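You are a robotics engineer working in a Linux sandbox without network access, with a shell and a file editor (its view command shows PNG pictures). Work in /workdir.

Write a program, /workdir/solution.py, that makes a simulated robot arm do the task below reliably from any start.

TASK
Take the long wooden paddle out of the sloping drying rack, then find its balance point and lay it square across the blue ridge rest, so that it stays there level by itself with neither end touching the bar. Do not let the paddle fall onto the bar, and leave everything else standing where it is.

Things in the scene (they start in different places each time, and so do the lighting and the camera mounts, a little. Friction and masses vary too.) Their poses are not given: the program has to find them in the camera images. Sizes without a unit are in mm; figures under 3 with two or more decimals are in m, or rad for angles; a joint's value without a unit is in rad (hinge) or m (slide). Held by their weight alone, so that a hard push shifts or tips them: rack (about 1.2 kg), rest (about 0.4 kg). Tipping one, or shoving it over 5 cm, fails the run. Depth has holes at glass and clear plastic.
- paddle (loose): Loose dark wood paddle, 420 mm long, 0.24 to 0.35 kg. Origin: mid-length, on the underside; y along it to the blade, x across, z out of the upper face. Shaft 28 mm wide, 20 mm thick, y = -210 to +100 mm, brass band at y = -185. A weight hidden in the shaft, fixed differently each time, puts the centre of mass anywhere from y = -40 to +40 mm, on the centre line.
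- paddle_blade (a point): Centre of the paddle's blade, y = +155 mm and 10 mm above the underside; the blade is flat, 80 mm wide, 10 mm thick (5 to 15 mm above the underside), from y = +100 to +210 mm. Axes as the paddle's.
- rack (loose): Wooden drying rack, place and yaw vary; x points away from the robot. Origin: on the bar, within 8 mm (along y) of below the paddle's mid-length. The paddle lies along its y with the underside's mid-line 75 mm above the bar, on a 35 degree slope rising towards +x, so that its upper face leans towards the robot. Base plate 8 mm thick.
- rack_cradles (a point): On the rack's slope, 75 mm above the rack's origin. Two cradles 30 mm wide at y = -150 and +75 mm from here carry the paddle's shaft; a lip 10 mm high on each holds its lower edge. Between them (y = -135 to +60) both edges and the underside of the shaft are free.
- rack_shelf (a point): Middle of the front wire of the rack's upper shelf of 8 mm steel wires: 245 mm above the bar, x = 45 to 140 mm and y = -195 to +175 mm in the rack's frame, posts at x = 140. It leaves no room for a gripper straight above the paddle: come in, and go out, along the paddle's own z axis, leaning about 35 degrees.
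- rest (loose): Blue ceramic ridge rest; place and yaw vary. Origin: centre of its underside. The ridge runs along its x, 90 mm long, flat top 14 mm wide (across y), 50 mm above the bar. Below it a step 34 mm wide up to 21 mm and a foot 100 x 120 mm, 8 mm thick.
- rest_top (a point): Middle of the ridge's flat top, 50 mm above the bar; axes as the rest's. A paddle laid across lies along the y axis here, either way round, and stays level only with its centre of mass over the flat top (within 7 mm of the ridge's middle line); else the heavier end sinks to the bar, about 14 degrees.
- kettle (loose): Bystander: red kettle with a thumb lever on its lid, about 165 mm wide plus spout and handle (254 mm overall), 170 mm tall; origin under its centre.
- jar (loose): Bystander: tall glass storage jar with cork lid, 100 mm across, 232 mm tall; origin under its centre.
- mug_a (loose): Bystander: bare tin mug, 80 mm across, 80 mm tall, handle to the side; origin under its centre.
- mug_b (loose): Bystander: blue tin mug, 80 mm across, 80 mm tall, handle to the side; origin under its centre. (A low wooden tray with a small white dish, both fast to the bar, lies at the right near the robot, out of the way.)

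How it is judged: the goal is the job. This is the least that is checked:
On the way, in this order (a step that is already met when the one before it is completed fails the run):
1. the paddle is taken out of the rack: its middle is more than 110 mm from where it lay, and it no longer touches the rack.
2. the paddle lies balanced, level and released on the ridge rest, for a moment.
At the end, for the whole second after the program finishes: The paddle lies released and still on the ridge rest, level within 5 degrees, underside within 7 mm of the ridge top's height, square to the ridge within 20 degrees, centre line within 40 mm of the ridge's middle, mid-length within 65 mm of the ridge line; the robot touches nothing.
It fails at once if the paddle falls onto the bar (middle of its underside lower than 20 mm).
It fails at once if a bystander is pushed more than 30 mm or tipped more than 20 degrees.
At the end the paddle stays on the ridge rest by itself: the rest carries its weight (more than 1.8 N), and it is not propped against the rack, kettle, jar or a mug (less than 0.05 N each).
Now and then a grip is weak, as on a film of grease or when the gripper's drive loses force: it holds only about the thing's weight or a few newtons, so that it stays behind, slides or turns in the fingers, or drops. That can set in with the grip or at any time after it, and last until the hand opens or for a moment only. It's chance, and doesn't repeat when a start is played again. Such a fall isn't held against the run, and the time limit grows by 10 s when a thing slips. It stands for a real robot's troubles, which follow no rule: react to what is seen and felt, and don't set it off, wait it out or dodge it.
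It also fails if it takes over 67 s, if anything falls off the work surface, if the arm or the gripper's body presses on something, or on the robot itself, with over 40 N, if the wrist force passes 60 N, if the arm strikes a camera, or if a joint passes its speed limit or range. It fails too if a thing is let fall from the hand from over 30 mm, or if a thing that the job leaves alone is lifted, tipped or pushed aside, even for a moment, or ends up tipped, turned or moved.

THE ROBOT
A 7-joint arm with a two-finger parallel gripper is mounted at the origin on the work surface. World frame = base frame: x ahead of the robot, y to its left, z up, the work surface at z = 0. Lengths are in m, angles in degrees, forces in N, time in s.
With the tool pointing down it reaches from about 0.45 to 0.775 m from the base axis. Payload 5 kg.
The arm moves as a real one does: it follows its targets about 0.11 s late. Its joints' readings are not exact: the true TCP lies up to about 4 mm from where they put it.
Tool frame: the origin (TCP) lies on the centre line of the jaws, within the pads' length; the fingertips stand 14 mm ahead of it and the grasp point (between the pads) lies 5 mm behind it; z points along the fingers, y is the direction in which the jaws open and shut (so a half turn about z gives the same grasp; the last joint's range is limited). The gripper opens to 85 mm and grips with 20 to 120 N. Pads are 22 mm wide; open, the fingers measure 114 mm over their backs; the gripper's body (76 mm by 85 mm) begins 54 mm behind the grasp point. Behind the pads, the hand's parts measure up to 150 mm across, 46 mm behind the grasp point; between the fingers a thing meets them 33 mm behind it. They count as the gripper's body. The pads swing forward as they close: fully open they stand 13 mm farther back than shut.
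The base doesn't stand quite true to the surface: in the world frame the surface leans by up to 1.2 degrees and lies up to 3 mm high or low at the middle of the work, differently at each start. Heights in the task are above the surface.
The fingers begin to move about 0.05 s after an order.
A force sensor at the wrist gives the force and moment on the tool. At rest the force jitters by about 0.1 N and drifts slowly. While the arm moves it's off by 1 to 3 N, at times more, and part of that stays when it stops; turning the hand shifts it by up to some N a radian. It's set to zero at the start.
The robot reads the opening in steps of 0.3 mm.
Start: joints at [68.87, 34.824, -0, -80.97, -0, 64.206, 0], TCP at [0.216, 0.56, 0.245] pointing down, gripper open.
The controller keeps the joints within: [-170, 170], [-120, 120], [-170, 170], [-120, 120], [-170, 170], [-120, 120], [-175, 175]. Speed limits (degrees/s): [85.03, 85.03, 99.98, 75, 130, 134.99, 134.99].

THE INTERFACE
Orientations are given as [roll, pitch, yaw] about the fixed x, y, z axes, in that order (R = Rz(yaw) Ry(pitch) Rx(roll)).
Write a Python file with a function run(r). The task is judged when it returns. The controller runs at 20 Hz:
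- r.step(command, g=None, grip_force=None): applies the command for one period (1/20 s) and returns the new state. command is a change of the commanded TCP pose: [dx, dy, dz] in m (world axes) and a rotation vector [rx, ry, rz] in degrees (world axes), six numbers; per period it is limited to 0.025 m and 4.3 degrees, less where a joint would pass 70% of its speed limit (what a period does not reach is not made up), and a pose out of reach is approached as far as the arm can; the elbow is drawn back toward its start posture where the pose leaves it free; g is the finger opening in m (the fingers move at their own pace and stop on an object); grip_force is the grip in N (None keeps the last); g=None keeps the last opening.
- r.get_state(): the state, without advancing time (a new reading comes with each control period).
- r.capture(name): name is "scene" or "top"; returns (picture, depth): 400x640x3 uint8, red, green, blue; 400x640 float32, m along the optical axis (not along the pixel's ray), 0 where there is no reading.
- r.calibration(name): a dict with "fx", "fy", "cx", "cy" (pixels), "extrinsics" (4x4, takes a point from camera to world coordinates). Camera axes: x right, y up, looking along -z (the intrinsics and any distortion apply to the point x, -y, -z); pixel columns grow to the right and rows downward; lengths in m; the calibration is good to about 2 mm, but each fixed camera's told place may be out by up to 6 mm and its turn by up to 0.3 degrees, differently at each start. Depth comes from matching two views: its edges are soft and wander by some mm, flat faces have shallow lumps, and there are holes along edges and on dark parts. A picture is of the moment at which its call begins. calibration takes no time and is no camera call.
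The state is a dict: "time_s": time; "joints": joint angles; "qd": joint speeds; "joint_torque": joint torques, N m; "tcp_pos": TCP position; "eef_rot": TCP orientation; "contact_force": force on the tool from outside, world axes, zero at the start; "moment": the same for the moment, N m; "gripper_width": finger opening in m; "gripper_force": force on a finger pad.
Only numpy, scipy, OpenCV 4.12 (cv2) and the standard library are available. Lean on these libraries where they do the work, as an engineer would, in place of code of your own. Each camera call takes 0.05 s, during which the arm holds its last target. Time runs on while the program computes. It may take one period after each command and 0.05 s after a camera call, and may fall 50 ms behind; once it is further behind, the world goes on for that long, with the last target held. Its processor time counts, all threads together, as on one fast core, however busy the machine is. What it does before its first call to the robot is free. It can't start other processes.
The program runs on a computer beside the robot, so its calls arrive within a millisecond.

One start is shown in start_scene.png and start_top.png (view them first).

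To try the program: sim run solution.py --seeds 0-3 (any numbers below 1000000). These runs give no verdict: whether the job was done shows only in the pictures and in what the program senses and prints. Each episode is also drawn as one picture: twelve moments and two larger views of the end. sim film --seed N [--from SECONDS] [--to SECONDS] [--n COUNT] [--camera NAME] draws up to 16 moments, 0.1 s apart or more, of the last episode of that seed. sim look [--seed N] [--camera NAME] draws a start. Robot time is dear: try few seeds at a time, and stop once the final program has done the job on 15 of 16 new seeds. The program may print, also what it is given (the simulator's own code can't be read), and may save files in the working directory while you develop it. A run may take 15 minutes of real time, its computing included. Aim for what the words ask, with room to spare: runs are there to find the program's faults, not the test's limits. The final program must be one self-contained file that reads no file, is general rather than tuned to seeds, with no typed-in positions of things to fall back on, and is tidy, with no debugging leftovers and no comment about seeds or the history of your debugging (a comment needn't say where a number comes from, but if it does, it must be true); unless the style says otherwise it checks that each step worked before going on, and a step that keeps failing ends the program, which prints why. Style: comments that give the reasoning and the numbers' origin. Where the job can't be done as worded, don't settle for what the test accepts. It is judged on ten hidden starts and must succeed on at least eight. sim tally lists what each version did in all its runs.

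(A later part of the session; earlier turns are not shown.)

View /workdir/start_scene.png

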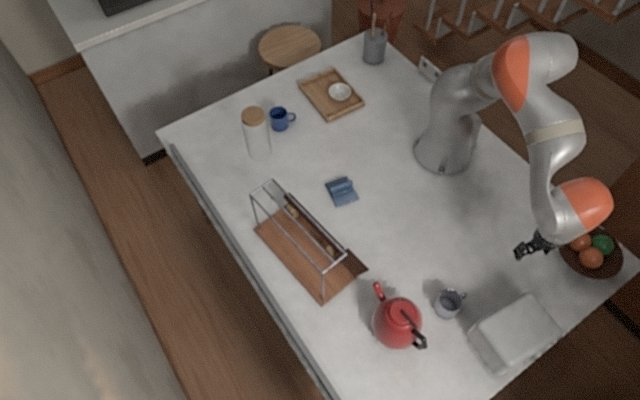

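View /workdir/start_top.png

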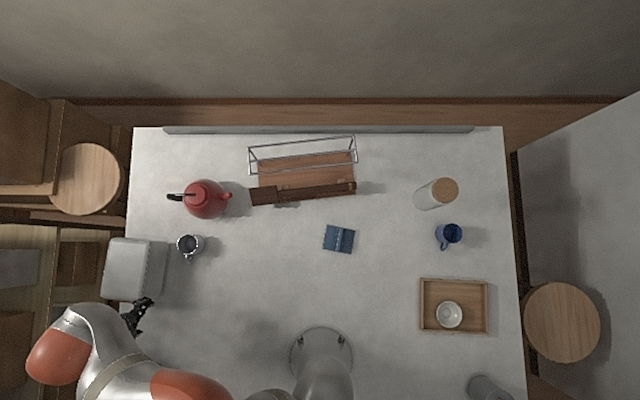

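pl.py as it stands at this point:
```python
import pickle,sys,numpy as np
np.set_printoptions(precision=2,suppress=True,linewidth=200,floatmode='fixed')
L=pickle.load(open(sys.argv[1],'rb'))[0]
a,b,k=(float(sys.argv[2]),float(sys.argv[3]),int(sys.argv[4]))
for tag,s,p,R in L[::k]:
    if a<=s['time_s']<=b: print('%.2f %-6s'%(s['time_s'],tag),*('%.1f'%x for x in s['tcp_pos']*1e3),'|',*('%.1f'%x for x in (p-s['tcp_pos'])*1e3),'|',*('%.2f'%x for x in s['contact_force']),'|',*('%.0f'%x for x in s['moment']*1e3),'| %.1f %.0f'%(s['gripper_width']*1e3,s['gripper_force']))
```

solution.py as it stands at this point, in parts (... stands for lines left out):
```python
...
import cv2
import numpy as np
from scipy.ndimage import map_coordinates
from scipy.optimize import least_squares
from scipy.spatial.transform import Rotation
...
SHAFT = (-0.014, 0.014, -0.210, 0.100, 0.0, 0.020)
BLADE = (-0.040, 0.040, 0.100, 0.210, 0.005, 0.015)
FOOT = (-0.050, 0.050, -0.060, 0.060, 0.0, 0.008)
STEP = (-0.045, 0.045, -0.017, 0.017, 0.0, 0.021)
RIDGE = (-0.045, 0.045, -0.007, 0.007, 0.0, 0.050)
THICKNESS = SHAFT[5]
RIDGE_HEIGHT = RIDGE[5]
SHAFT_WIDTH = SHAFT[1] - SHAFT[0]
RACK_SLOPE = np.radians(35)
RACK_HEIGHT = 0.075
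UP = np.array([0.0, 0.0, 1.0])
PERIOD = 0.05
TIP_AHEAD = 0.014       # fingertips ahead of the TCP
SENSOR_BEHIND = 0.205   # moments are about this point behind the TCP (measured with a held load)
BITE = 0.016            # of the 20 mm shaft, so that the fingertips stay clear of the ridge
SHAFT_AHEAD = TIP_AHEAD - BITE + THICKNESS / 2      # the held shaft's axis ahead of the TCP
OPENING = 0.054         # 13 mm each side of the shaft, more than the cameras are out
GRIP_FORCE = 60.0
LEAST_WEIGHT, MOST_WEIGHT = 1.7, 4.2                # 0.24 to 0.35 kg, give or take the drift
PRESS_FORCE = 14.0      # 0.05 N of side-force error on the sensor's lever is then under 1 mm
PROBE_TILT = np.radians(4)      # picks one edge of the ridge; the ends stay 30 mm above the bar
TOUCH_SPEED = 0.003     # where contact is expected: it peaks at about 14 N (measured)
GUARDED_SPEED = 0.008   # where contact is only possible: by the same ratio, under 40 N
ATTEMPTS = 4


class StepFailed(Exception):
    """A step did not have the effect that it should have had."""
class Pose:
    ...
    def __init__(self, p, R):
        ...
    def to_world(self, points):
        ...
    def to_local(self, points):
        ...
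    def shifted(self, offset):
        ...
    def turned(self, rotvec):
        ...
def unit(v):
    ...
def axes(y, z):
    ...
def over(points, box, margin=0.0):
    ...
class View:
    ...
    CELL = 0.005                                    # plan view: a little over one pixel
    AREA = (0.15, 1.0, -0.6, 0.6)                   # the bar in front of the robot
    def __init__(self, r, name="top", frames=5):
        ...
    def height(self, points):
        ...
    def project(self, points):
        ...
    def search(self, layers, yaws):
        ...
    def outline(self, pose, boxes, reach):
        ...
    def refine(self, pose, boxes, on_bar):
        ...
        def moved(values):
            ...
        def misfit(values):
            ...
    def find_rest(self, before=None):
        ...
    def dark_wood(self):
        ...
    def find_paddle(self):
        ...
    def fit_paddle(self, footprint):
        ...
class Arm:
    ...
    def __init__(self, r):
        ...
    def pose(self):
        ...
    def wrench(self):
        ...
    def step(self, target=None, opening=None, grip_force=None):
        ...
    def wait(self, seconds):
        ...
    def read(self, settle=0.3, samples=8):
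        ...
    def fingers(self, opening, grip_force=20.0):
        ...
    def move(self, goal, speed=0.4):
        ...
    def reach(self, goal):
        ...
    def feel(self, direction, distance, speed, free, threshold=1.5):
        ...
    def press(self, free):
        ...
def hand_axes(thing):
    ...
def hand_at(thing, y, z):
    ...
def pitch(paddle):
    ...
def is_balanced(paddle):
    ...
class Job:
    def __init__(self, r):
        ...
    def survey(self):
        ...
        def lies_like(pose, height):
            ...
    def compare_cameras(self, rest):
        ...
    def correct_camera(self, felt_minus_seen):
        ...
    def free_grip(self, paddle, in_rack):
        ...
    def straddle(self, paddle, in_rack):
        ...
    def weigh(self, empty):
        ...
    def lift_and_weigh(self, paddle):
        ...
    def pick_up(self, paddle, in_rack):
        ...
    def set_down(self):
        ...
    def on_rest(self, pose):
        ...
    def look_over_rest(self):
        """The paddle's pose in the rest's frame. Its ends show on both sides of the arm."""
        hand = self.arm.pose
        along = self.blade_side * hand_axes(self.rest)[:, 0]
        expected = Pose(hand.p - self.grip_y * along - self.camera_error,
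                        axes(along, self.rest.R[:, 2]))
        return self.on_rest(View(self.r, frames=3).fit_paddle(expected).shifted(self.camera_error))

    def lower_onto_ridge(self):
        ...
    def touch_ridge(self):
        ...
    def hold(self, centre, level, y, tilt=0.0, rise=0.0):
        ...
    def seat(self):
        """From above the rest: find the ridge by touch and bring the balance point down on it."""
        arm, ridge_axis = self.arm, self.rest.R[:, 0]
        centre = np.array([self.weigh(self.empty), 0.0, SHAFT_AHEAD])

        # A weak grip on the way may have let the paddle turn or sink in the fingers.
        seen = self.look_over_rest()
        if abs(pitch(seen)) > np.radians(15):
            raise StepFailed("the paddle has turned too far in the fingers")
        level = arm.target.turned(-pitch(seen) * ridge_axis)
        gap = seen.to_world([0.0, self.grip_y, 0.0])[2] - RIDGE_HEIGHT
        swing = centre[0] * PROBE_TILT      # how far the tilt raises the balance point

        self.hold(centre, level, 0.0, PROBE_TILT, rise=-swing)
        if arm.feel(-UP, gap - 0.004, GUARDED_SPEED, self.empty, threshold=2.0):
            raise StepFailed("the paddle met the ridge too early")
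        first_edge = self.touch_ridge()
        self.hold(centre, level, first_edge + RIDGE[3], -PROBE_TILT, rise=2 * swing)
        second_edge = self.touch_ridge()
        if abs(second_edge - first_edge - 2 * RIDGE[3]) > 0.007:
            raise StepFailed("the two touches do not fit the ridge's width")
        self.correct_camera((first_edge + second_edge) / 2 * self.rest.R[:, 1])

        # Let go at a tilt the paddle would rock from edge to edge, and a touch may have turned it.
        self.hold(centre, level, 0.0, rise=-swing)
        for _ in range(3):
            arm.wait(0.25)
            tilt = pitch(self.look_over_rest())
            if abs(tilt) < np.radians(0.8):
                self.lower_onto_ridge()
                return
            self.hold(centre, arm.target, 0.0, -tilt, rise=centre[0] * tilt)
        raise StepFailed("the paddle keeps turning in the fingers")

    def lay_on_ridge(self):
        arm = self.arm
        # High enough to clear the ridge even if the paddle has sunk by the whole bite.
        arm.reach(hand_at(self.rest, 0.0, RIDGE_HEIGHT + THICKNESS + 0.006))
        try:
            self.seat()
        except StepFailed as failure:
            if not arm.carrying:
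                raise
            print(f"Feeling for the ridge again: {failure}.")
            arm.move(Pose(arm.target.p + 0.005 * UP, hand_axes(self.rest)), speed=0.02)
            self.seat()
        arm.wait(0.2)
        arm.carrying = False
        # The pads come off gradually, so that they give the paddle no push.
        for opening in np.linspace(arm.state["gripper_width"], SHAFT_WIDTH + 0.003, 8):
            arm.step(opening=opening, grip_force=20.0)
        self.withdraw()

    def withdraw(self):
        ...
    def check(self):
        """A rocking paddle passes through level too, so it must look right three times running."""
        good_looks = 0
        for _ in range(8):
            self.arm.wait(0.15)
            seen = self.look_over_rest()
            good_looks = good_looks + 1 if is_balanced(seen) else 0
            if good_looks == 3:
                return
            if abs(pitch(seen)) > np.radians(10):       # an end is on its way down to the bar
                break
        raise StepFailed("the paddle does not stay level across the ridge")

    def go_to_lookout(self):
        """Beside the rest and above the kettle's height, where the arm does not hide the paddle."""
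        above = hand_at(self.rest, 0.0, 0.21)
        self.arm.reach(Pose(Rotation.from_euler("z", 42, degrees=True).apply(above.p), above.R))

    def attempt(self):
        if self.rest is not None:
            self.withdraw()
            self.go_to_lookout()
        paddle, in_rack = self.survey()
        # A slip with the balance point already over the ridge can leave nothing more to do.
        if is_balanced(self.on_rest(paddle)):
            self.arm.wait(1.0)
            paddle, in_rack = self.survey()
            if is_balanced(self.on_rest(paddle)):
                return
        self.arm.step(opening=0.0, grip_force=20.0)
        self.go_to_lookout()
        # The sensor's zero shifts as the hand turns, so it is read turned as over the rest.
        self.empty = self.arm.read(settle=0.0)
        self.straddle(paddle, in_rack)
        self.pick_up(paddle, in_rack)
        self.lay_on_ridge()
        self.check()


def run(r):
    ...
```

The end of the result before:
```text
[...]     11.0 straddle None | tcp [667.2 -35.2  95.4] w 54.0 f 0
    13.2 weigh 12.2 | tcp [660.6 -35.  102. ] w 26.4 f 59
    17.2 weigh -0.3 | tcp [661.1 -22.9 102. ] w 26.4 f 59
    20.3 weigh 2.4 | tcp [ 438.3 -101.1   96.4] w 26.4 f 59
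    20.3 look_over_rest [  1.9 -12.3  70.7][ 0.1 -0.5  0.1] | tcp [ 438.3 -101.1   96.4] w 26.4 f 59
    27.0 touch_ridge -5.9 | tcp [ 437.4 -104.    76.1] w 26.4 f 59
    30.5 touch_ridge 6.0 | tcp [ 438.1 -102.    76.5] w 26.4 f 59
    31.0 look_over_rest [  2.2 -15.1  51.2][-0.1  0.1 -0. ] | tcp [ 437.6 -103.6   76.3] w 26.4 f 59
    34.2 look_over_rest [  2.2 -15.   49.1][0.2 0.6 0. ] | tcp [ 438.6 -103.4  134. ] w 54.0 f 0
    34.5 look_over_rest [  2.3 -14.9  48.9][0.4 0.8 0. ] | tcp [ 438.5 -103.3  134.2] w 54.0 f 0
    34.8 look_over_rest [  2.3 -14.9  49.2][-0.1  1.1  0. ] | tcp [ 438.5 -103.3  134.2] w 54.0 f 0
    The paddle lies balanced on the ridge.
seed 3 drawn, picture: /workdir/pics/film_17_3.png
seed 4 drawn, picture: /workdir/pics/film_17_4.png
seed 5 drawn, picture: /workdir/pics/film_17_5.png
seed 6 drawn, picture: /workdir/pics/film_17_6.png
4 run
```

```bash
cd /workdir; python3 - <<'E'
import pickle,numpy as np
for k in (403747,461029):
    L=pickle.load(open(f'data/log{k}.pkl','rb'))[0]
    q=np.array([abs(l[1]['qd'])/[85,85,100,75,130,135,135] for l in L]);t=np.array([l[1]['time_s'] for l in L])
    print(q.max(0).round(2),t[q.argmax(0)].round(1),np.abs([l[1]['joints'] for l in L]).max(0).round())
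s=open('solution.py').read()
def rep(a,b):
    global s
    assert s.count(a)==1,a
    s=s.replace(a,b)
rep('''    def go_to_lookout(self):
        """Beside the rest and above the kettle's height, where the arm does not hide the paddle."""
        above = hand_at(self.rest, 0.0, 0.21)
        self.arm.reach(Pose(Rotation.from_euler("z", 42, degrees=True).apply(above.p), above.R))
''','''    def hover(self, aside=0.0):
        """Go over the rest, higher than the kettle, or that many degrees round the base from there."""
        above = hand_at(self.rest, 0.0, 0.2)
        self.arm.reach(Pose(Rotation.from_euler("z", aside, degrees=True).apply(above.p), above.R))
''')
rep('''            self.withdraw()
            self.go_to_lookout()
''','''            self.withdraw()
            self.hover(aside=42.0)      # from there the arm does not hide the paddle
''')
rep('''        self.go_to_lookout()
        # The sensor's zero shifts as the hand turns, so it is read turned as over the rest.
''','''        # The sensor's zero shifts with the arm's posture, so it is read where it will be used.
        self.hover()
''')
rep("View(self.r, frames=3).fit_paddle","View(self.r).fit_paddle")
rep("if abs(tilt) < np.radians(0.8):","if abs(tilt) < PITCH_NOISE:")
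rep("level = arm.target.turned(-pitch(seen) * ridge_axis)","level = arm.target\n        if abs(pitch(seen)) > PITCH_NOISE:\n            level = level.turned(-pitch(seen) * ridge_axis)")
rep("TOUCH_SPEED = 0.003 ","PITCH_NOISE = np.radians(1)     # about the most that the camera misjudges the paddle's tilt by\nTOUCH_SPEED = 0.003 ")
rep("            self.arm.wait(0.15)\n","            self.arm.step()\n")
open('solution.py','w').write(s)
E
cat > inj_tail.py <<'E'

_run2=run
def run(r):
    k=int(r.calibration('top')['extrinsics'][0][3]*1e6)
    mode={427019:'drop',412133:'tip',390015:'drop2',423275:'drop3'}[k];print(mode);done=[]
    st=Arm.step
    def step(s,*a,**kw):
        st(s,*a,**kw)
        x={'drop':.56,'drop2':.505,'drop3':.648}.get(mode)
        if x and not done and s.carrying and s.pose.p[0]<x:
            done.append(1);st(s,opening=.04);st(s);st(s);st(s);st(s,opening=0.)
    Arm.step=step
    cc=Job.correct_camera
    def c2(s,d):
        if mode=='tip' and s.arm.carrying and not done:
            done.append(1);s.rest=s.rest.shifted(d+.012*s.rest.R[:,1])
        else: cc(s,d)
    Job.correct_camera=c2
    _run2(r)
E
cat solution.py dbg_tail.py inj_tail.py > inj.py; sim run inj.py --seeds 0-2;  sim run inj.py --seeds 7
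```

```text
[0.7  0.26 0.38 0.53 0.2  0.4  0.44] [ 4.4  6.1 27.7  1.9 27.7  4.1  1.9] [ 69.  42.  12. 118.  11.  64.  96.]
[0.66 0.26 0.33 0.37 0.22 0.47 0.36] [ 4.3  5.2 27.3  1.7 27.3  4.   4.1] [ 69.  43.   8. 113.  10.  64.  93.]
seed 0: ran (60.13 s, 0.88 s of it while the program computed)
  peaks (forces smoothed over 0.04 s; joint_speed as a share of its limit): {'wrist_N': 11.4, 'joint_speed': 0.56}
  printed:
    drop3
    log 423275
    0.0 survey [676.2 -39.4  83.9][  0.8 -34.9  -9. ] True | tcp [216.3 559.7 245.3] w 85.5 f 0
    12.9 straddle None | tcp [672.2 -39.1  96.7] w 54.0 f 0
    15.1 weigh 0.2 | tcp [665.8 -38.1 103.2] w 26.4 f 59
    Attempt 1 failed at 16.1 s: the paddle slipped out of the fingers.
    19.4 survey [618.8 -30.8   6. ][ 0.7  0.  -7.5] False | tcp [306.6 369.8 221.8] w 54.0 f 0
    30.3 straddle None | tcp [618.8 -30.8  23.9] w 54.0 f 0
    Gripping again: the hand carries 0.5 N, which is not the paddle's weight.
    Gripping again: the hand carries 0.0 N, which is not the paddle's weight.
    40.6 weigh -2.4 | tcp [618.7 -30.9  33. ] w 26.7 f 59
    43.6 weigh -1.1 | tcp [475.  71.  98.] w 26.7 f 59
    43.6 look_over_rest [ 5.2 -2.1 73.7][-0.1 -3.  -0.2] | tcp [475.  71.  98.] w 26.7 f 59
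    50.7 touch_ridge -8.5 | tcp [474.9  71.5  75.9] w 26.7 f 59
    54.4 touch_ridge 0.9 | tcp [474.9  71.4  75.5] w 26.7 f 59
    54.9 look_over_rest [ 4.7 -4.3 51.3][-0.2 -2.1 -0.2] | tcp [475.6  68.5  75.6] w 26.7 f 59
    57.9 look_over_rest [ 4.5 -4.9 49.6][-0.1 -1.  -0.2] | tcp [475.8  68.  131.7] w 54.0 f 0
    58.2 look_over_rest [ 4.2 -4.9 49.3][-0.   1.1 -0.2] | tcp [475.6  67.9 133.9] w 54.0 f 0
    58.5 look_over_rest [ 4.2 -4.8 49.2][-0.1  0.6 -0.2] | tcp [475.6  67.9 133.9] w 54.0 f 0
    The paddle lies balanced on the ridge.
seed 1: stopped at 34.30 s: the force at the wrist passed 60 N (34.3 s, 0.87 s of it while the program computed)
  peaks (forces smoothed over 0.04 s; joint_speed as a share of its limit): {'wrist_N': 65.06, 'joint_speed': 0.48}
  printed:
    drop
    log 427019
    0.0 survey [670.9  66.9  70.1][  0.4 -34.    8. ] True | tcp [216.3 559.6 245.3] w 85.5 f 0
    11.6 straddle None | tcp [665.   65.9  92.7] w 54.0 f 0
    13.8 weigh -4.0 | tcp [658.7  65.   99.3] w 26.4 f 59
    17.8 weigh 0.5 | tcp [659.2  61.   99.3] w 26.4 f 59
    Attempt 1 failed at 19.7 s: the paddle slipped out of the fingers.
    22.5 survey [512.7  67.    4.9][ 0.2  1.  -2.4] False | tcp [281.  336.7 220.6] w 54.0 f 0
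    33.6 straddle None | tcp [514.1  93.3  20.9] w 54.0 f 0
seed 2: stopped at 67.00 s: out of time (67.0 s, 0.99 s of it while the program computed)
  peaks (forces smoothed over 0.04 s; joint_speed as a share of its limit): {'wrist_N': 12.48, 'joint_speed': 0.6}
  printed:
    tip
    log 412133
    0.0 survey [660.6 -37.4  74. ][  1.  -35.2  -7.6] True | tcp [216.2 559.7 245.3] w 85.5 f 0
    11.8 straddle None | tcp [652.7 -36.7  93.6] w 54.0 f 0
    14.0 weigh -18.6 | tcp [646.3 -35.9 100.1] w 26.4 f 59
    18.1 weigh -0.5 | tcp [644.  -54.4  99.8] w 26.4 f 59
    21.1 weigh -1.8 | tcp [460.8  15.5  92. ] w 26.4 f 59
    21.1 look_over_rest [ 1.6 18.3 71. ][-0.1  1.6  0. ] | tcp [460.8  15.5  92. ] w 26.4 f 59
    28.1 touch_ridge -9.5 | tcp [460.9  16.7  71.8] w 26.4 f 59
    31.7 touch_ridge 0.8 | tcp [460.8  15.6  71.2] w 26.4 f 59
    32.2 look_over_rest [ 2.1 19.9 50.6][-0.1  0.1  0.1] | tcp [461.3  25.1  71.5] w 26.4 f 59
    35.4 look_over_rest [ 1.6 25.8 42.4][-13.6   0.3   0. ] | tcp [461.2  24.4 127.1] w 54.0 f 0
    Attempt 1 failed at 35.4 s: the paddle does not stay level across the ridge.
    38.2 survey [464.   49.7  43.7][-12.4   0.6  -3.2] False | tcp [327.9 324.  216.1] w 54.0 f 0
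    48.6 straddle None | tcp [463.5  34.9  65.6] w 54.0 f 0
    50.8 weigh 0.1 | tcp [463.5  35.8  74.7] w 26.4 f 60
    53.2 weigh -0.4 | tcp [460.9  15.9  92.2] w 26.4 f 60
    53.2 look_over_rest [ 1.7 19.2 71.7][ 0.1 -0.2 -0.1] | tcp [460.9  15.9  92.2] w 26.4 f 60
    60.4 touch_ridge -9.8 | tcp [460.9  15.8  70.7] w 26.4 f 60
    64.0 touch_ridge -0.1 | tcp [460.8  14.4  70.3] w 26.4 f 60
    64.5 look_over_rest [ 2.3 14.4 50.7][-0.1 -0.4  0.1] | tcp [460.7  11.6  70.3] w 26.4 f 60
seed 0 drawn, picture: /workdir/pics/film_20_0.png
seed 1 drawn, picture: /workdir/pics/film_20_1.png
seed 2 drawn, picture: /workdir/pics/film_20_2.png
3 run
seed 7: ran (57.01 s, 0.96 s of it while the program computed)
  peaks (forces smoothed over 0.04 s; joint_speed as a share of its limit): {'wrist_N': 10.75, 'joint_speed': 0.65}
  printed:
    drop2
    log 390015
    0.0 survey [670.4  54.9  79.9][  1.1 -35.7  -5.1] True | tcp [216.3 559.6 245.3] w 85.5 f 0
    13.3 straddle None | tcp [669.9  54.7  97.9] w 54.0 f 0
    15.6 weigh 18.4 | tcp [663.4  55.2 104.3] w 26.4 f 59
    19.6 weigh 1.2 | tcp [664.8  73.5 104.6] w 26.4 f 59
    Attempt 1 failed at 21.9 s: the paddle slipped out of the fingers.
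    24.8 survey [485.4   3.8  40.3][-11.7   0.4  -7.9] False | tcp [366.3 267.3 216.6] w 54.0 f 0
    35.1 straddle None | tcp [488.7  26.8  56. ] w 54.0 f 0
    37.3 weigh -2.7 | tcp [488.8  27.7  65. ] w 26.7 f 59
    40.0 weigh -4.2 | tcp [416.5 -40.4  92.1] w 26.7 f 59
    40.0 look_over_rest [  3.2 -20.2  72.8][ 0.7  0.2 -0. ] | tcp [416.5 -40.4  92.1] w 26.7 f 59
    46.9 touch_ridge -6.4 | tcp [417.  -36.8  71. ] w 26.7 f 59
    50.4 touch_ridge 3.5 | tcp [417.1 -34.9  70.3] w 26.7 f 59
    50.9 look_over_rest [  3.  -17.6  50.9][1.2 0.2 0.1] | tcp [416.8 -37.4  70.5] w 26.7 f 59
    51.6 look_over_rest [  3.2 -17.3  50.8][0.1 0.2 0.1] | tcp [416.8 -37.2  70.4] w 26.7 f 59
    54.8 look_over_rest [  2.7 -18.1  49.3][0.1 0.9 0. ] | tcp [416.5 -36.9 126.4] w 54.0 f 0
    55.0 look_over_rest [  2.4 -18.1  48.8][0.1 3.  0. ] | tcp [416.2 -36.9 128.6] w 54.0 f 0
    55.4 look_over_rest [  2.7 -18.2  49. ][0.2 1.3 0. ] | tcp [416.2 -36.9 128.6] w 54.0 f 0
    The paddle lies balanced on the ridge.
seed 7 drawn, picture: /workdir/pics/film_21_7.png
1 run
```

View /workdir/pics/film_20_1.png

```bash
cd /workdir; python3 pl.py data/log427019.pkl 33.2 35 1; echo; python3 pl.py data/log423275.pkl 30.4 41 4; echo; python3 pl.py data/log412133.pkl 25.2 31.8 3
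```

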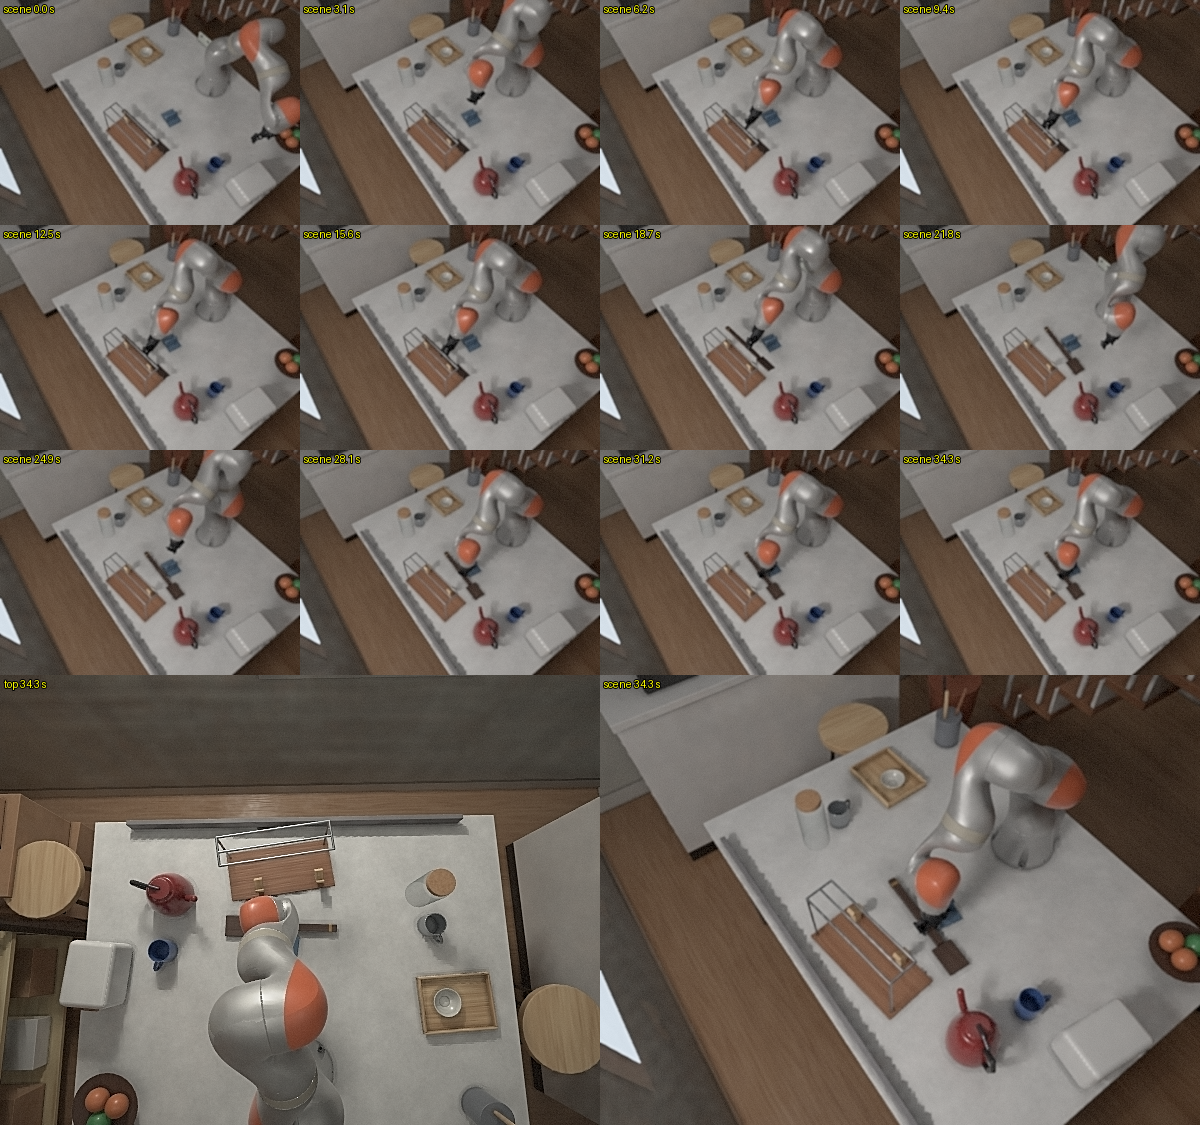

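```text
33.22        514.1 93.3 23.6 | -0.0 0.0 -0.8 | 0.30 0.41 0.25 | -8 -26 -6 | 54.0 0
33.27        514.1 93.3 23.2 | 0.0 -0.0 -0.8 | 0.69 0.34 0.24 | -8 -23 -9 | 54.0 0
33.32        514.1 93.3 22.9 | -0.0 -0.0 -0.8 | 0.43 0.29 0.12 | -4 -16 -5 | 54.0 0
33.37        514.1 93.3 22.4 | -0.0 -0.0 -0.8 | 0.30 0.40 0.02 | 1 -18 -1 | 54.0 0
33.42        514.1 93.3 22.0 | 0.0 -0.0 -0.8 | 0.29 0.41 0.02 | 0 -23 -2 | 54.0 0
33.47        514.1 93.3 21.6 | 0.0 0.0 -0.8 | 0.53 0.49 0.05 | -1 -22 -3 | 54.0 0
33.52        514.1 93.3 21.2 | -0.0 0.0 -0.8 | 0.24 0.38 0.08 | -3 -20 1 | 54.0 0
33.57        514.1 93.3 20.9 | -0.1 0.0 -0.8 | 0.15 0.65 0.00 | -9 -23 -0 | 54.0 0
33.62        514.1 93.4 20.5 | -0.0 -0.0 -0.4 | 0.20 0.41 2.60 | -10 97 -3 | 54.0 2
33.67        514.1 93.3 20.3 | -0.0 -0.0 -0.3 | -1.09 -0.06 12.08 | -92 720 21 | 54.0 6
33.72        514.1 93.3 20.3 | -0.0 0.0 -0.3 | -1.39 -0.23 13.05 | -116 834 25 | 54.0 6
33.77        514.1 93.3 20.3 | -0.1 -0.0 -0.3 | -1.57 -0.28 13.19 | -141 858 31 | 54.0 7
33.82        514.1 93.3 20.3 | -0.0 0.0 -0.3 | -1.58 -0.35 13.07 | -158 863 32 | 54.0 7
33.87        514.1 93.3 20.3 | -0.1 0.0 -0.3 | -1.64 -0.49 12.96 | -174 868 36 | 54.0 7
33.92        514.1 93.4 20.3 | -0.1 -0.0 -0.3 | -1.66 -0.56 13.19 | -189 865 35 | 54.0 7
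33.97        514.1 93.3 20.3 | -0.1 0.1 -0.3 | -1.62 -0.78 13.11 | -212 860 39 | 54.0 7
34.02        514.1 93.3 20.3 | -0.1 0.0 -0.3 | -1.68 -0.71 12.93 | -234 864 47 | 54.0 7
34.07        514.1 93.4 20.3 | -0.1 -0.0 -0.3 | -1.64 -0.98 13.28 | -257 869 38 | 54.0 7
34.12        514.1 93.3 20.3 | -0.1 0.1 -0.3 | -1.73 -0.90 13.29 | -283 861 47 | 54.0 7
34.17        514.1 93.3 20.3 | -0.0 0.1 -0.3 | -1.58 -1.04 13.21 | -283 869 50 | 54.0 7
34.22        514.1 93.3 20.3 | -0.1 0.1 -0.3 | -1.71 -1.08 13.22 | -286 866 53 | 54.0 7
34.27        514.0 93.3 20.6 | 0.1 0.0 -0.5 | -12.38 -3.00 65.42 | -541 4434 62 | 48.5 32
34.27        514.0 93.3 20.6 | 0.1 0.0 -0.5 | -12.38 -3.00 65.42 | -541 4434 62 | 48.5 32

30.53        618.8 -30.8 23.1 | 0.0 0.1 0.0 | -0.50 0.11 0.21 | -13 19 -0 | 54.0 0
30.73        618.8 -30.8 23.1 | 0.0 0.1 0.0 | -0.51 0.07 0.14 | -12 20 5 | 54.0 0
30.93        618.8 -30.7 23.1 | 0.0 -0.0 0.0 | -0.50 0.13 0.13 | -17 20 -2 | 54.0 0
31.13        618.8 -30.8 23.2 | 0.0 0.0 -0.0 | -6.33 0.55 1.83 | 59 676 16 | 33.3 1
31.33        619.0 -30.8 23.4 | -0.2 0.1 -0.3 | -3.05 0.07 10.11 | -21 375 126 | 26.7 58
31.53        619.0 -30.8 23.2 | -0.1 0.0 0.3 | 0.22 0.22 1.27 | -1 -201 43 | 27.6 16
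31.73        618.8 -30.8 26.4 | 0.1 0.0 3.6 | -0.49 0.57 -0.76 | -21 -39 -3 | 27.6 14
31.93        618.8 -30.8 32.4 | -0.0 -0.0 0.7 | -1.31 0.05 -0.30 | -7 89 8 | 27.6 14
32.13        618.7 -30.8 33.1 | 0.1 0.0 0.1 | -1.20 0.28 -0.29 | 8 116 21 | 27.6 15
32.33        618.7 -30.8 33.1 | 0.1 0.0 0.1 | -1.16 0.27 -0.29 | 6 107 27 | 27.6 15
32.53        618.8 -30.9 33.1 | 0.0 0.0 0.0 | -1.10 0.21 -0.36 | 8 113 33 | 27.6 15
32.73        618.8 -30.8 32.7 | 0.0 0.0 -0.8 | -1.77 0.27 2.62 | 15 248 24 | 27.6 16
32.93        618.8 -30.8 31.2 | -0.0 0.0 -0.8 | -1.66 0.01 3.02 | 7 163 28 | 27.6 19
33.13        618.9 -30.8 29.6 | -0.0 0.0 -0.8 | -0.69 0.23 2.35 | -19 -11 29 | 27.6 16
33.33        619.0 -30.8 28.0 | -0.2 0.1 -0.9 | 0.20 0.02 2.06 | -43 -231 15 | 27.6 15
33.53        619.0 -30.8 26.4 | -0.2 0.1 -0.9 | 0.18 -0.11 1.72 | -49 -252 2 | 27.6 13
33.73        619.0 -30.8 24.8 | -0.2 0.1 -0.8 | 0.34 0.09 1.35 | -48 -282 -16 | 27.6 14
33.93        618.9 -30.8 23.4 | -0.1 0.1 -0.3 | -0.75 0.00 0.13 | -7 33 5 | 33.3 0
34.13        618.8 -30.8 23.1 | -0.0 0.0 0.0 | -0.65 0.05 0.07 | -14 25 3 | 54.0 0
34.33        618.8 -30.7 23.1 | 0.0 -0.0 0.0 | -0.59 0.14 0.08 | -14 27 1 | 54.0 0
34.53        618.9 -30.7 23.1 | -0.0 -0.0 0.0 | -0.69 0.03 0.12 | -12 24 0 | 54.0 0
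34.73        618.8 -30.8 23.1 | 0.0 0.0 0.0 | -0.64 0.01 0.18 | -14 22 -0 | 54.0 0
34.93        618.8 -30.8 23.1 | -0.0 0.0 0.0 | -0.57 0.18 0.10 | -19 21 4 | 54.0 0
35.13        618.8 -30.8 23.1 | 0.0 0.1 0.0 | -0.52 0.16 0.01 | -16 27 -1 | 40.8 0
35.33        619.0 -30.8 23.4 | -0.1 0.0 -0.3 | -3.46 -0.16 9.55 | -31 430 68 | 26.7 58
35.53        618.9 -30.8 23.2 | -0.1 0.0 -0.1 | 0.05 -0.18 0.65 | -46 -198 -5 | 27.8 7
35.73        618.8 -30.8 24.9 | 0.0 0.0 3.2 | -0.32 0.18 -0.71 | -33 -118 6 | 27.8 6
35.93        618.8 -30.8 31.4 | 0.1 0.0 1.7 | -1.60 0.28 0.50 | 3 148 18 | 27.8 8
36.13        618.8 -30.8 33.1 | 0.0 -0.0 0.1 | -1.07 0.10 0.11 | 1 95 22 | 27.8 6
36.33        618.7 -30.8 33.1 | 0.1 0.0 0.1 | -0.91 0.20 0.09 | -8 74 16 | 27.8 6
36.53        618.8 -30.9 33.1 | 0.0 0.0 0.1 | -0.77 0.19 0.03 | -12 76 18 | 27.8 6
36.73        618.8 -30.8 33.0 | 0.0 0.0 -0.6 | -1.05 0.29 1.26 | -10 87 23 | 27.8 7
36.93        618.9 -30.8 31.5 | -0.0 0.0 -0.8 | -0.58 0.47 1.33 | -13 3 16 | 27.8 8
37.13        618.9 -30.8 29.9 | -0.0 0.0 -0.8 | -0.30 -0.07 1.06 | -27 -91 26 | 28.1 7
37.33        618.9 -30.8 28.3 | -0.1 0.0 -0.8 | 0.11 0.04 1.33 | -39 -165 16 | 28.1 7
37.53        619.0 -30.8 26.8 | -0.1 0.0 -0.9 | 0.08 -0.23 1.09 | -37 -188 13 | 28.1 6
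37.73        618.9 -30.8 25.2 | -0.1 0.1 -0.8 | 0.10 -0.07 1.27 | -45 -194 14 | 28.4 6
37.93        618.9 -30.8 23.7 | -0.1 0.0 -0.6 | -4.95 0.08 16.41 | 6 601 36 | 27.8 24
38.13        618.8 -30.8 23.1 | 0.0 0.1 0.0 | -0.74 0.07 0.23 | -18 32 1 | 53.7 0
38.33        618.8 -30.8 23.1 | -0.0 0.0 0.0 | -0.52 0.08 0.01 | -16 27 7 | 54.0 0
38.53        618.8 -30.8 23.1 | 0.0 0.1 0.0 | -0.66 0.13 0.21 | -13 22 -2 | 54.0 0
38.73        618.9 -30.8 23.2 | -0.0 0.1 -0.0 | -0.69 0.13 0.20 | -9 27 2 | 54.0 0
38.93        618.8 -30.8 23.1 | 0.0 0.1 0.0 | -0.68 0.12 0.08 | -15 23 2 | 54.0 0
39.13        618.8 -30.8 23.1 | 0.0 0.0 0.0 | -0.59 0.17 -0.02 | -10 23 -0 | 48.2 0
39.33        618.9 -30.8 23.2 | -0.0 0.0 -0.1 | -2.01 0.03 4.41 | -29 195 40 | 27.8 20
39.53        618.9 -30.8 23.4 | -0.1 0.1 -0.3 | -3.48 -0.17 10.43 | -37 412 99 | 26.7 58
39.73        618.7 -30.8 24.8 | 0.2 0.0 3.3 | -0.64 -0.06 -3.31 | -17 32 1 | 26.7 59
39.93        618.7 -30.8 31.3 | 0.1 -0.0 1.8 | -0.52 0.12 -2.21 | -11 23 2 | 26.7 59
40.13        618.7 -30.8 33.0 | 0.1 0.0 0.1 | -0.60 0.23 -3.24 | -11 20 0 | 26.7 59
40.33        618.7 -30.8 33.0 | 0.1 0.0 0.1 | -0.53 0.13 -3.21 | -21 22 -1 | 26.7 59
40.53        618.7 -30.9 33.0 | 0.1 0.1 0.1 | -0.58 0.17 -3.17 | -13 22 0 | 26.7 59
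40.73        618.6 -30.9 33.3 | 0.2 0.0 2.5 | -0.64 0.02 -3.78 | -11 23 2 | 26.7 59
40.93        618.6 -30.8 43.6 | 0.2 -0.0 10.3 | -0.65 0.35 -4.13 | -10 24 -1 | 26.7 59

25.26        460.9 16.7 72.9 | 0.0 0.0 -0.3 | 0.21 0.06 -3.03 | -155 16 3 | 26.4 59
25.41        460.8 16.7 72.4 | 0.0 0.0 -0.2 | -0.03 0.21 -2.99 | -154 13 4 | 26.4 59
25.56        460.8 16.7 72.0 | 0.0 -0.0 -0.3 | 0.03 -0.04 -2.77 | -148 15 2 | 26.4 59
25.71        460.8 16.7 71.5 | 0.0 0.0 -0.2 | -0.02 0.07 -2.79 | -149 18 5 | 26.4 59
25.86        460.8 16.7 71.1 | 0.1 0.0 -0.2 | 0.12 0.02 -2.99 | -151 15 0 | 26.4 59
26.01        460.8 16.7 70.6 | 0.0 0.0 -0.2 | 0.09 0.11 -2.98 | -151 11 1 | 26.4 59
26.16        460.8 16.7 70.1 | 0.1 -0.0 -0.2 | -0.15 0.30 -1.10 | -76 58 12 | 26.4 59
26.31        460.8 16.7 70.1 | 0.0 0.0 0.0 | -0.84 0.07 0.84 | -103 212 7 | 26.4 60
26.46        460.9 16.7 70.1 | -0.0 0.0 -0.1 | -0.88 0.09 2.41 | -103 229 6 | 26.4 60
26.61        460.9 16.7 70.0 | 0.0 -0.0 -0.1 | -1.74 0.39 7.15 | -25 450 22 | 26.4 60
26.76        460.9 16.8 69.9 | -0.0 -0.0 -0.1 | -2.28 0.39 9.44 | 2 562 23 | 26.4 61
26.91        460.9 16.7 69.9 | -0.0 -0.0 -0.1 | -2.40 0.48 9.71 | 42 575 20 | 26.4 61
27.06        460.9 16.7 69.9 | -0.0 -0.0 -0.1 | -2.44 0.58 9.58 | 50 576 8 | 26.4 61
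27.21        460.9 16.7 69.9 | -0.0 -0.0 0.0 | -2.32 0.40 9.13 | 17 559 4 | 26.4 61
27.36        460.9 16.7 70.6 | 0.0 0.0 1.0 | -0.01 0.27 -3.32 | -156 14 5 | 26.4 59
27.51        460.8 16.7 71.6 | 0.0 -0.0 0.2 | -0.07 0.04 -2.85 | -150 17 5 | 26.4 59
27.66        460.8 16.7 71.7 | 0.0 0.0 0.1 | 0.05 -0.02 -2.95 | -146 12 1 | 26.4 59
27.81        460.8 16.7 71.7 | 0.1 -0.0 0.1 | 0.09 -0.11 -2.98 | -148 15 -0 | 26.4 59
27.96        460.8 16.7 71.7 | 0.1 0.0 0.1 | 0.08 0.03 -3.06 | -151 18 -2 | 26.4 59
28.11        460.9 16.7 71.8 | 0.0 -0.0 0.0 | -0.00 -0.02 -2.90 | -147 14 -2 | 26.4 59
28.26        460.8 16.2 71.6 | 0.0 -0.0 0.0 | 0.34 -1.68 -2.93 | -160 9 -5 | 26.4 59
28.41        460.6 15.8 71.3 | 0.2 -0.3 0.3 | 0.40 1.69 -2.91 | 69 11 -5 | 26.4 59
28.56        460.8 15.9 71.5 | 0.0 -0.3 0.1 | 0.24 0.48 -2.90 | 101 -4 3 | 26.4 59
28.71        460.7 15.6 71.5 | 0.1 -0.0 0.1 | 0.26 -0.02 -3.00 | 99 -6 -0 | 26.4 59
28.86        460.8 15.6 71.5 | 0.0 0.0 0.1 | 0.22 0.08 -3.02 | 95 -1 0 | 26.4 59
29.01        460.8 15.6 71.5 | 0.1 -0.0 0.1 | 0.20 0.14 -3.00 | 98 -9 4 | 26.4 59
29.16        460.8 15.5 71.3 | 0.0 0.0 -0.2 | 0.29 0.13 -3.04 | 93 2 3 | 26.4 59
29.31        460.8 15.6 70.9 | 0.0 -0.0 -0.2 | 0.18 0.13 -3.02 | 103 2 -6 | 26.4 59
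29.46        460.8 15.6 70.4 | 0.0 0.0 -0.2 | 0.17 0.11 -2.99 | 98 -5 4 | 26.4 59
29.61        460.8 15.6 70.0 | 0.0 -0.0 -0.2 | 0.06 0.08 -2.99 | 98 3 2 | 26.4 59
29.76        460.8 15.5 69.6 | 0.0 0.0 -0.3 | -0.72 0.09 1.25 | 31 145 -4 | 26.4 60
29.91        460.8 15.5 69.6 | 0.0 0.0 -0.0 | -1.11 0.11 1.40 | 61 248 -7 | 26.4 60
30.06        460.8 15.6 69.5 | -0.0 -0.0 -0.1 | -1.24 0.09 3.39 | 33 269 2 | 26.4 60
30.21        460.8 15.6 69.4 | -0.0 -0.0 -0.2 | -2.15 0.19 8.16 | -11 469 -10 | 26.4 60
30.36        460.8 15.6 69.4 | -0.0 0.0 -0.1 | -2.62 0.67 9.63 | 110 570 -15 | 26.4 61
30.51        460.8 15.6 69.4 | -0.0 -0.0 -0.1 | -2.62 0.12 9.64 | -15 563 -23 | 26.4 61
30.66        460.8 15.6 69.4 | 0.0 -0.0 -0.1 | -2.51 0.19 9.80 | -18 567 -18 | 26.4 61
30.81        460.8 15.5 69.5 | 0.0 0.1 0.5 | -1.91 0.02 4.94 | 24 435 -14 | 26.4 60
30.96        460.7 15.6 70.5 | 0.1 0.0 0.8 | -0.18 -0.07 -2.60 | 91 0 3 | 26.4 59
31.11        460.8 15.5 71.2 | 0.1 0.0 0.1 | 0.08 0.01 -2.91 | 106 4 3 | 26.4 59
31.26        460.8 15.6 71.2 | 0.1 -0.0 0.1 | 0.09 0.05 -3.09 | 97 7 -1 | 26.4 59
31.41        460.8 15.6 71.2 | 0.0 0.0 0.0 | 0.01 0.13 -3.07 | 102 9 -4 | 26.4 59
31.56        460.8 15.5 71.2 | 0.0 0.0 0.0 | 0.06 0.16 -2.95 | 96 2 -0 | 26.4 59
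31.71        460.8 15.7 71.2 | 0.1 0.5 0.1 | 0.10 0.16 -2.96 | 91 3 8 | 26.4 59
```

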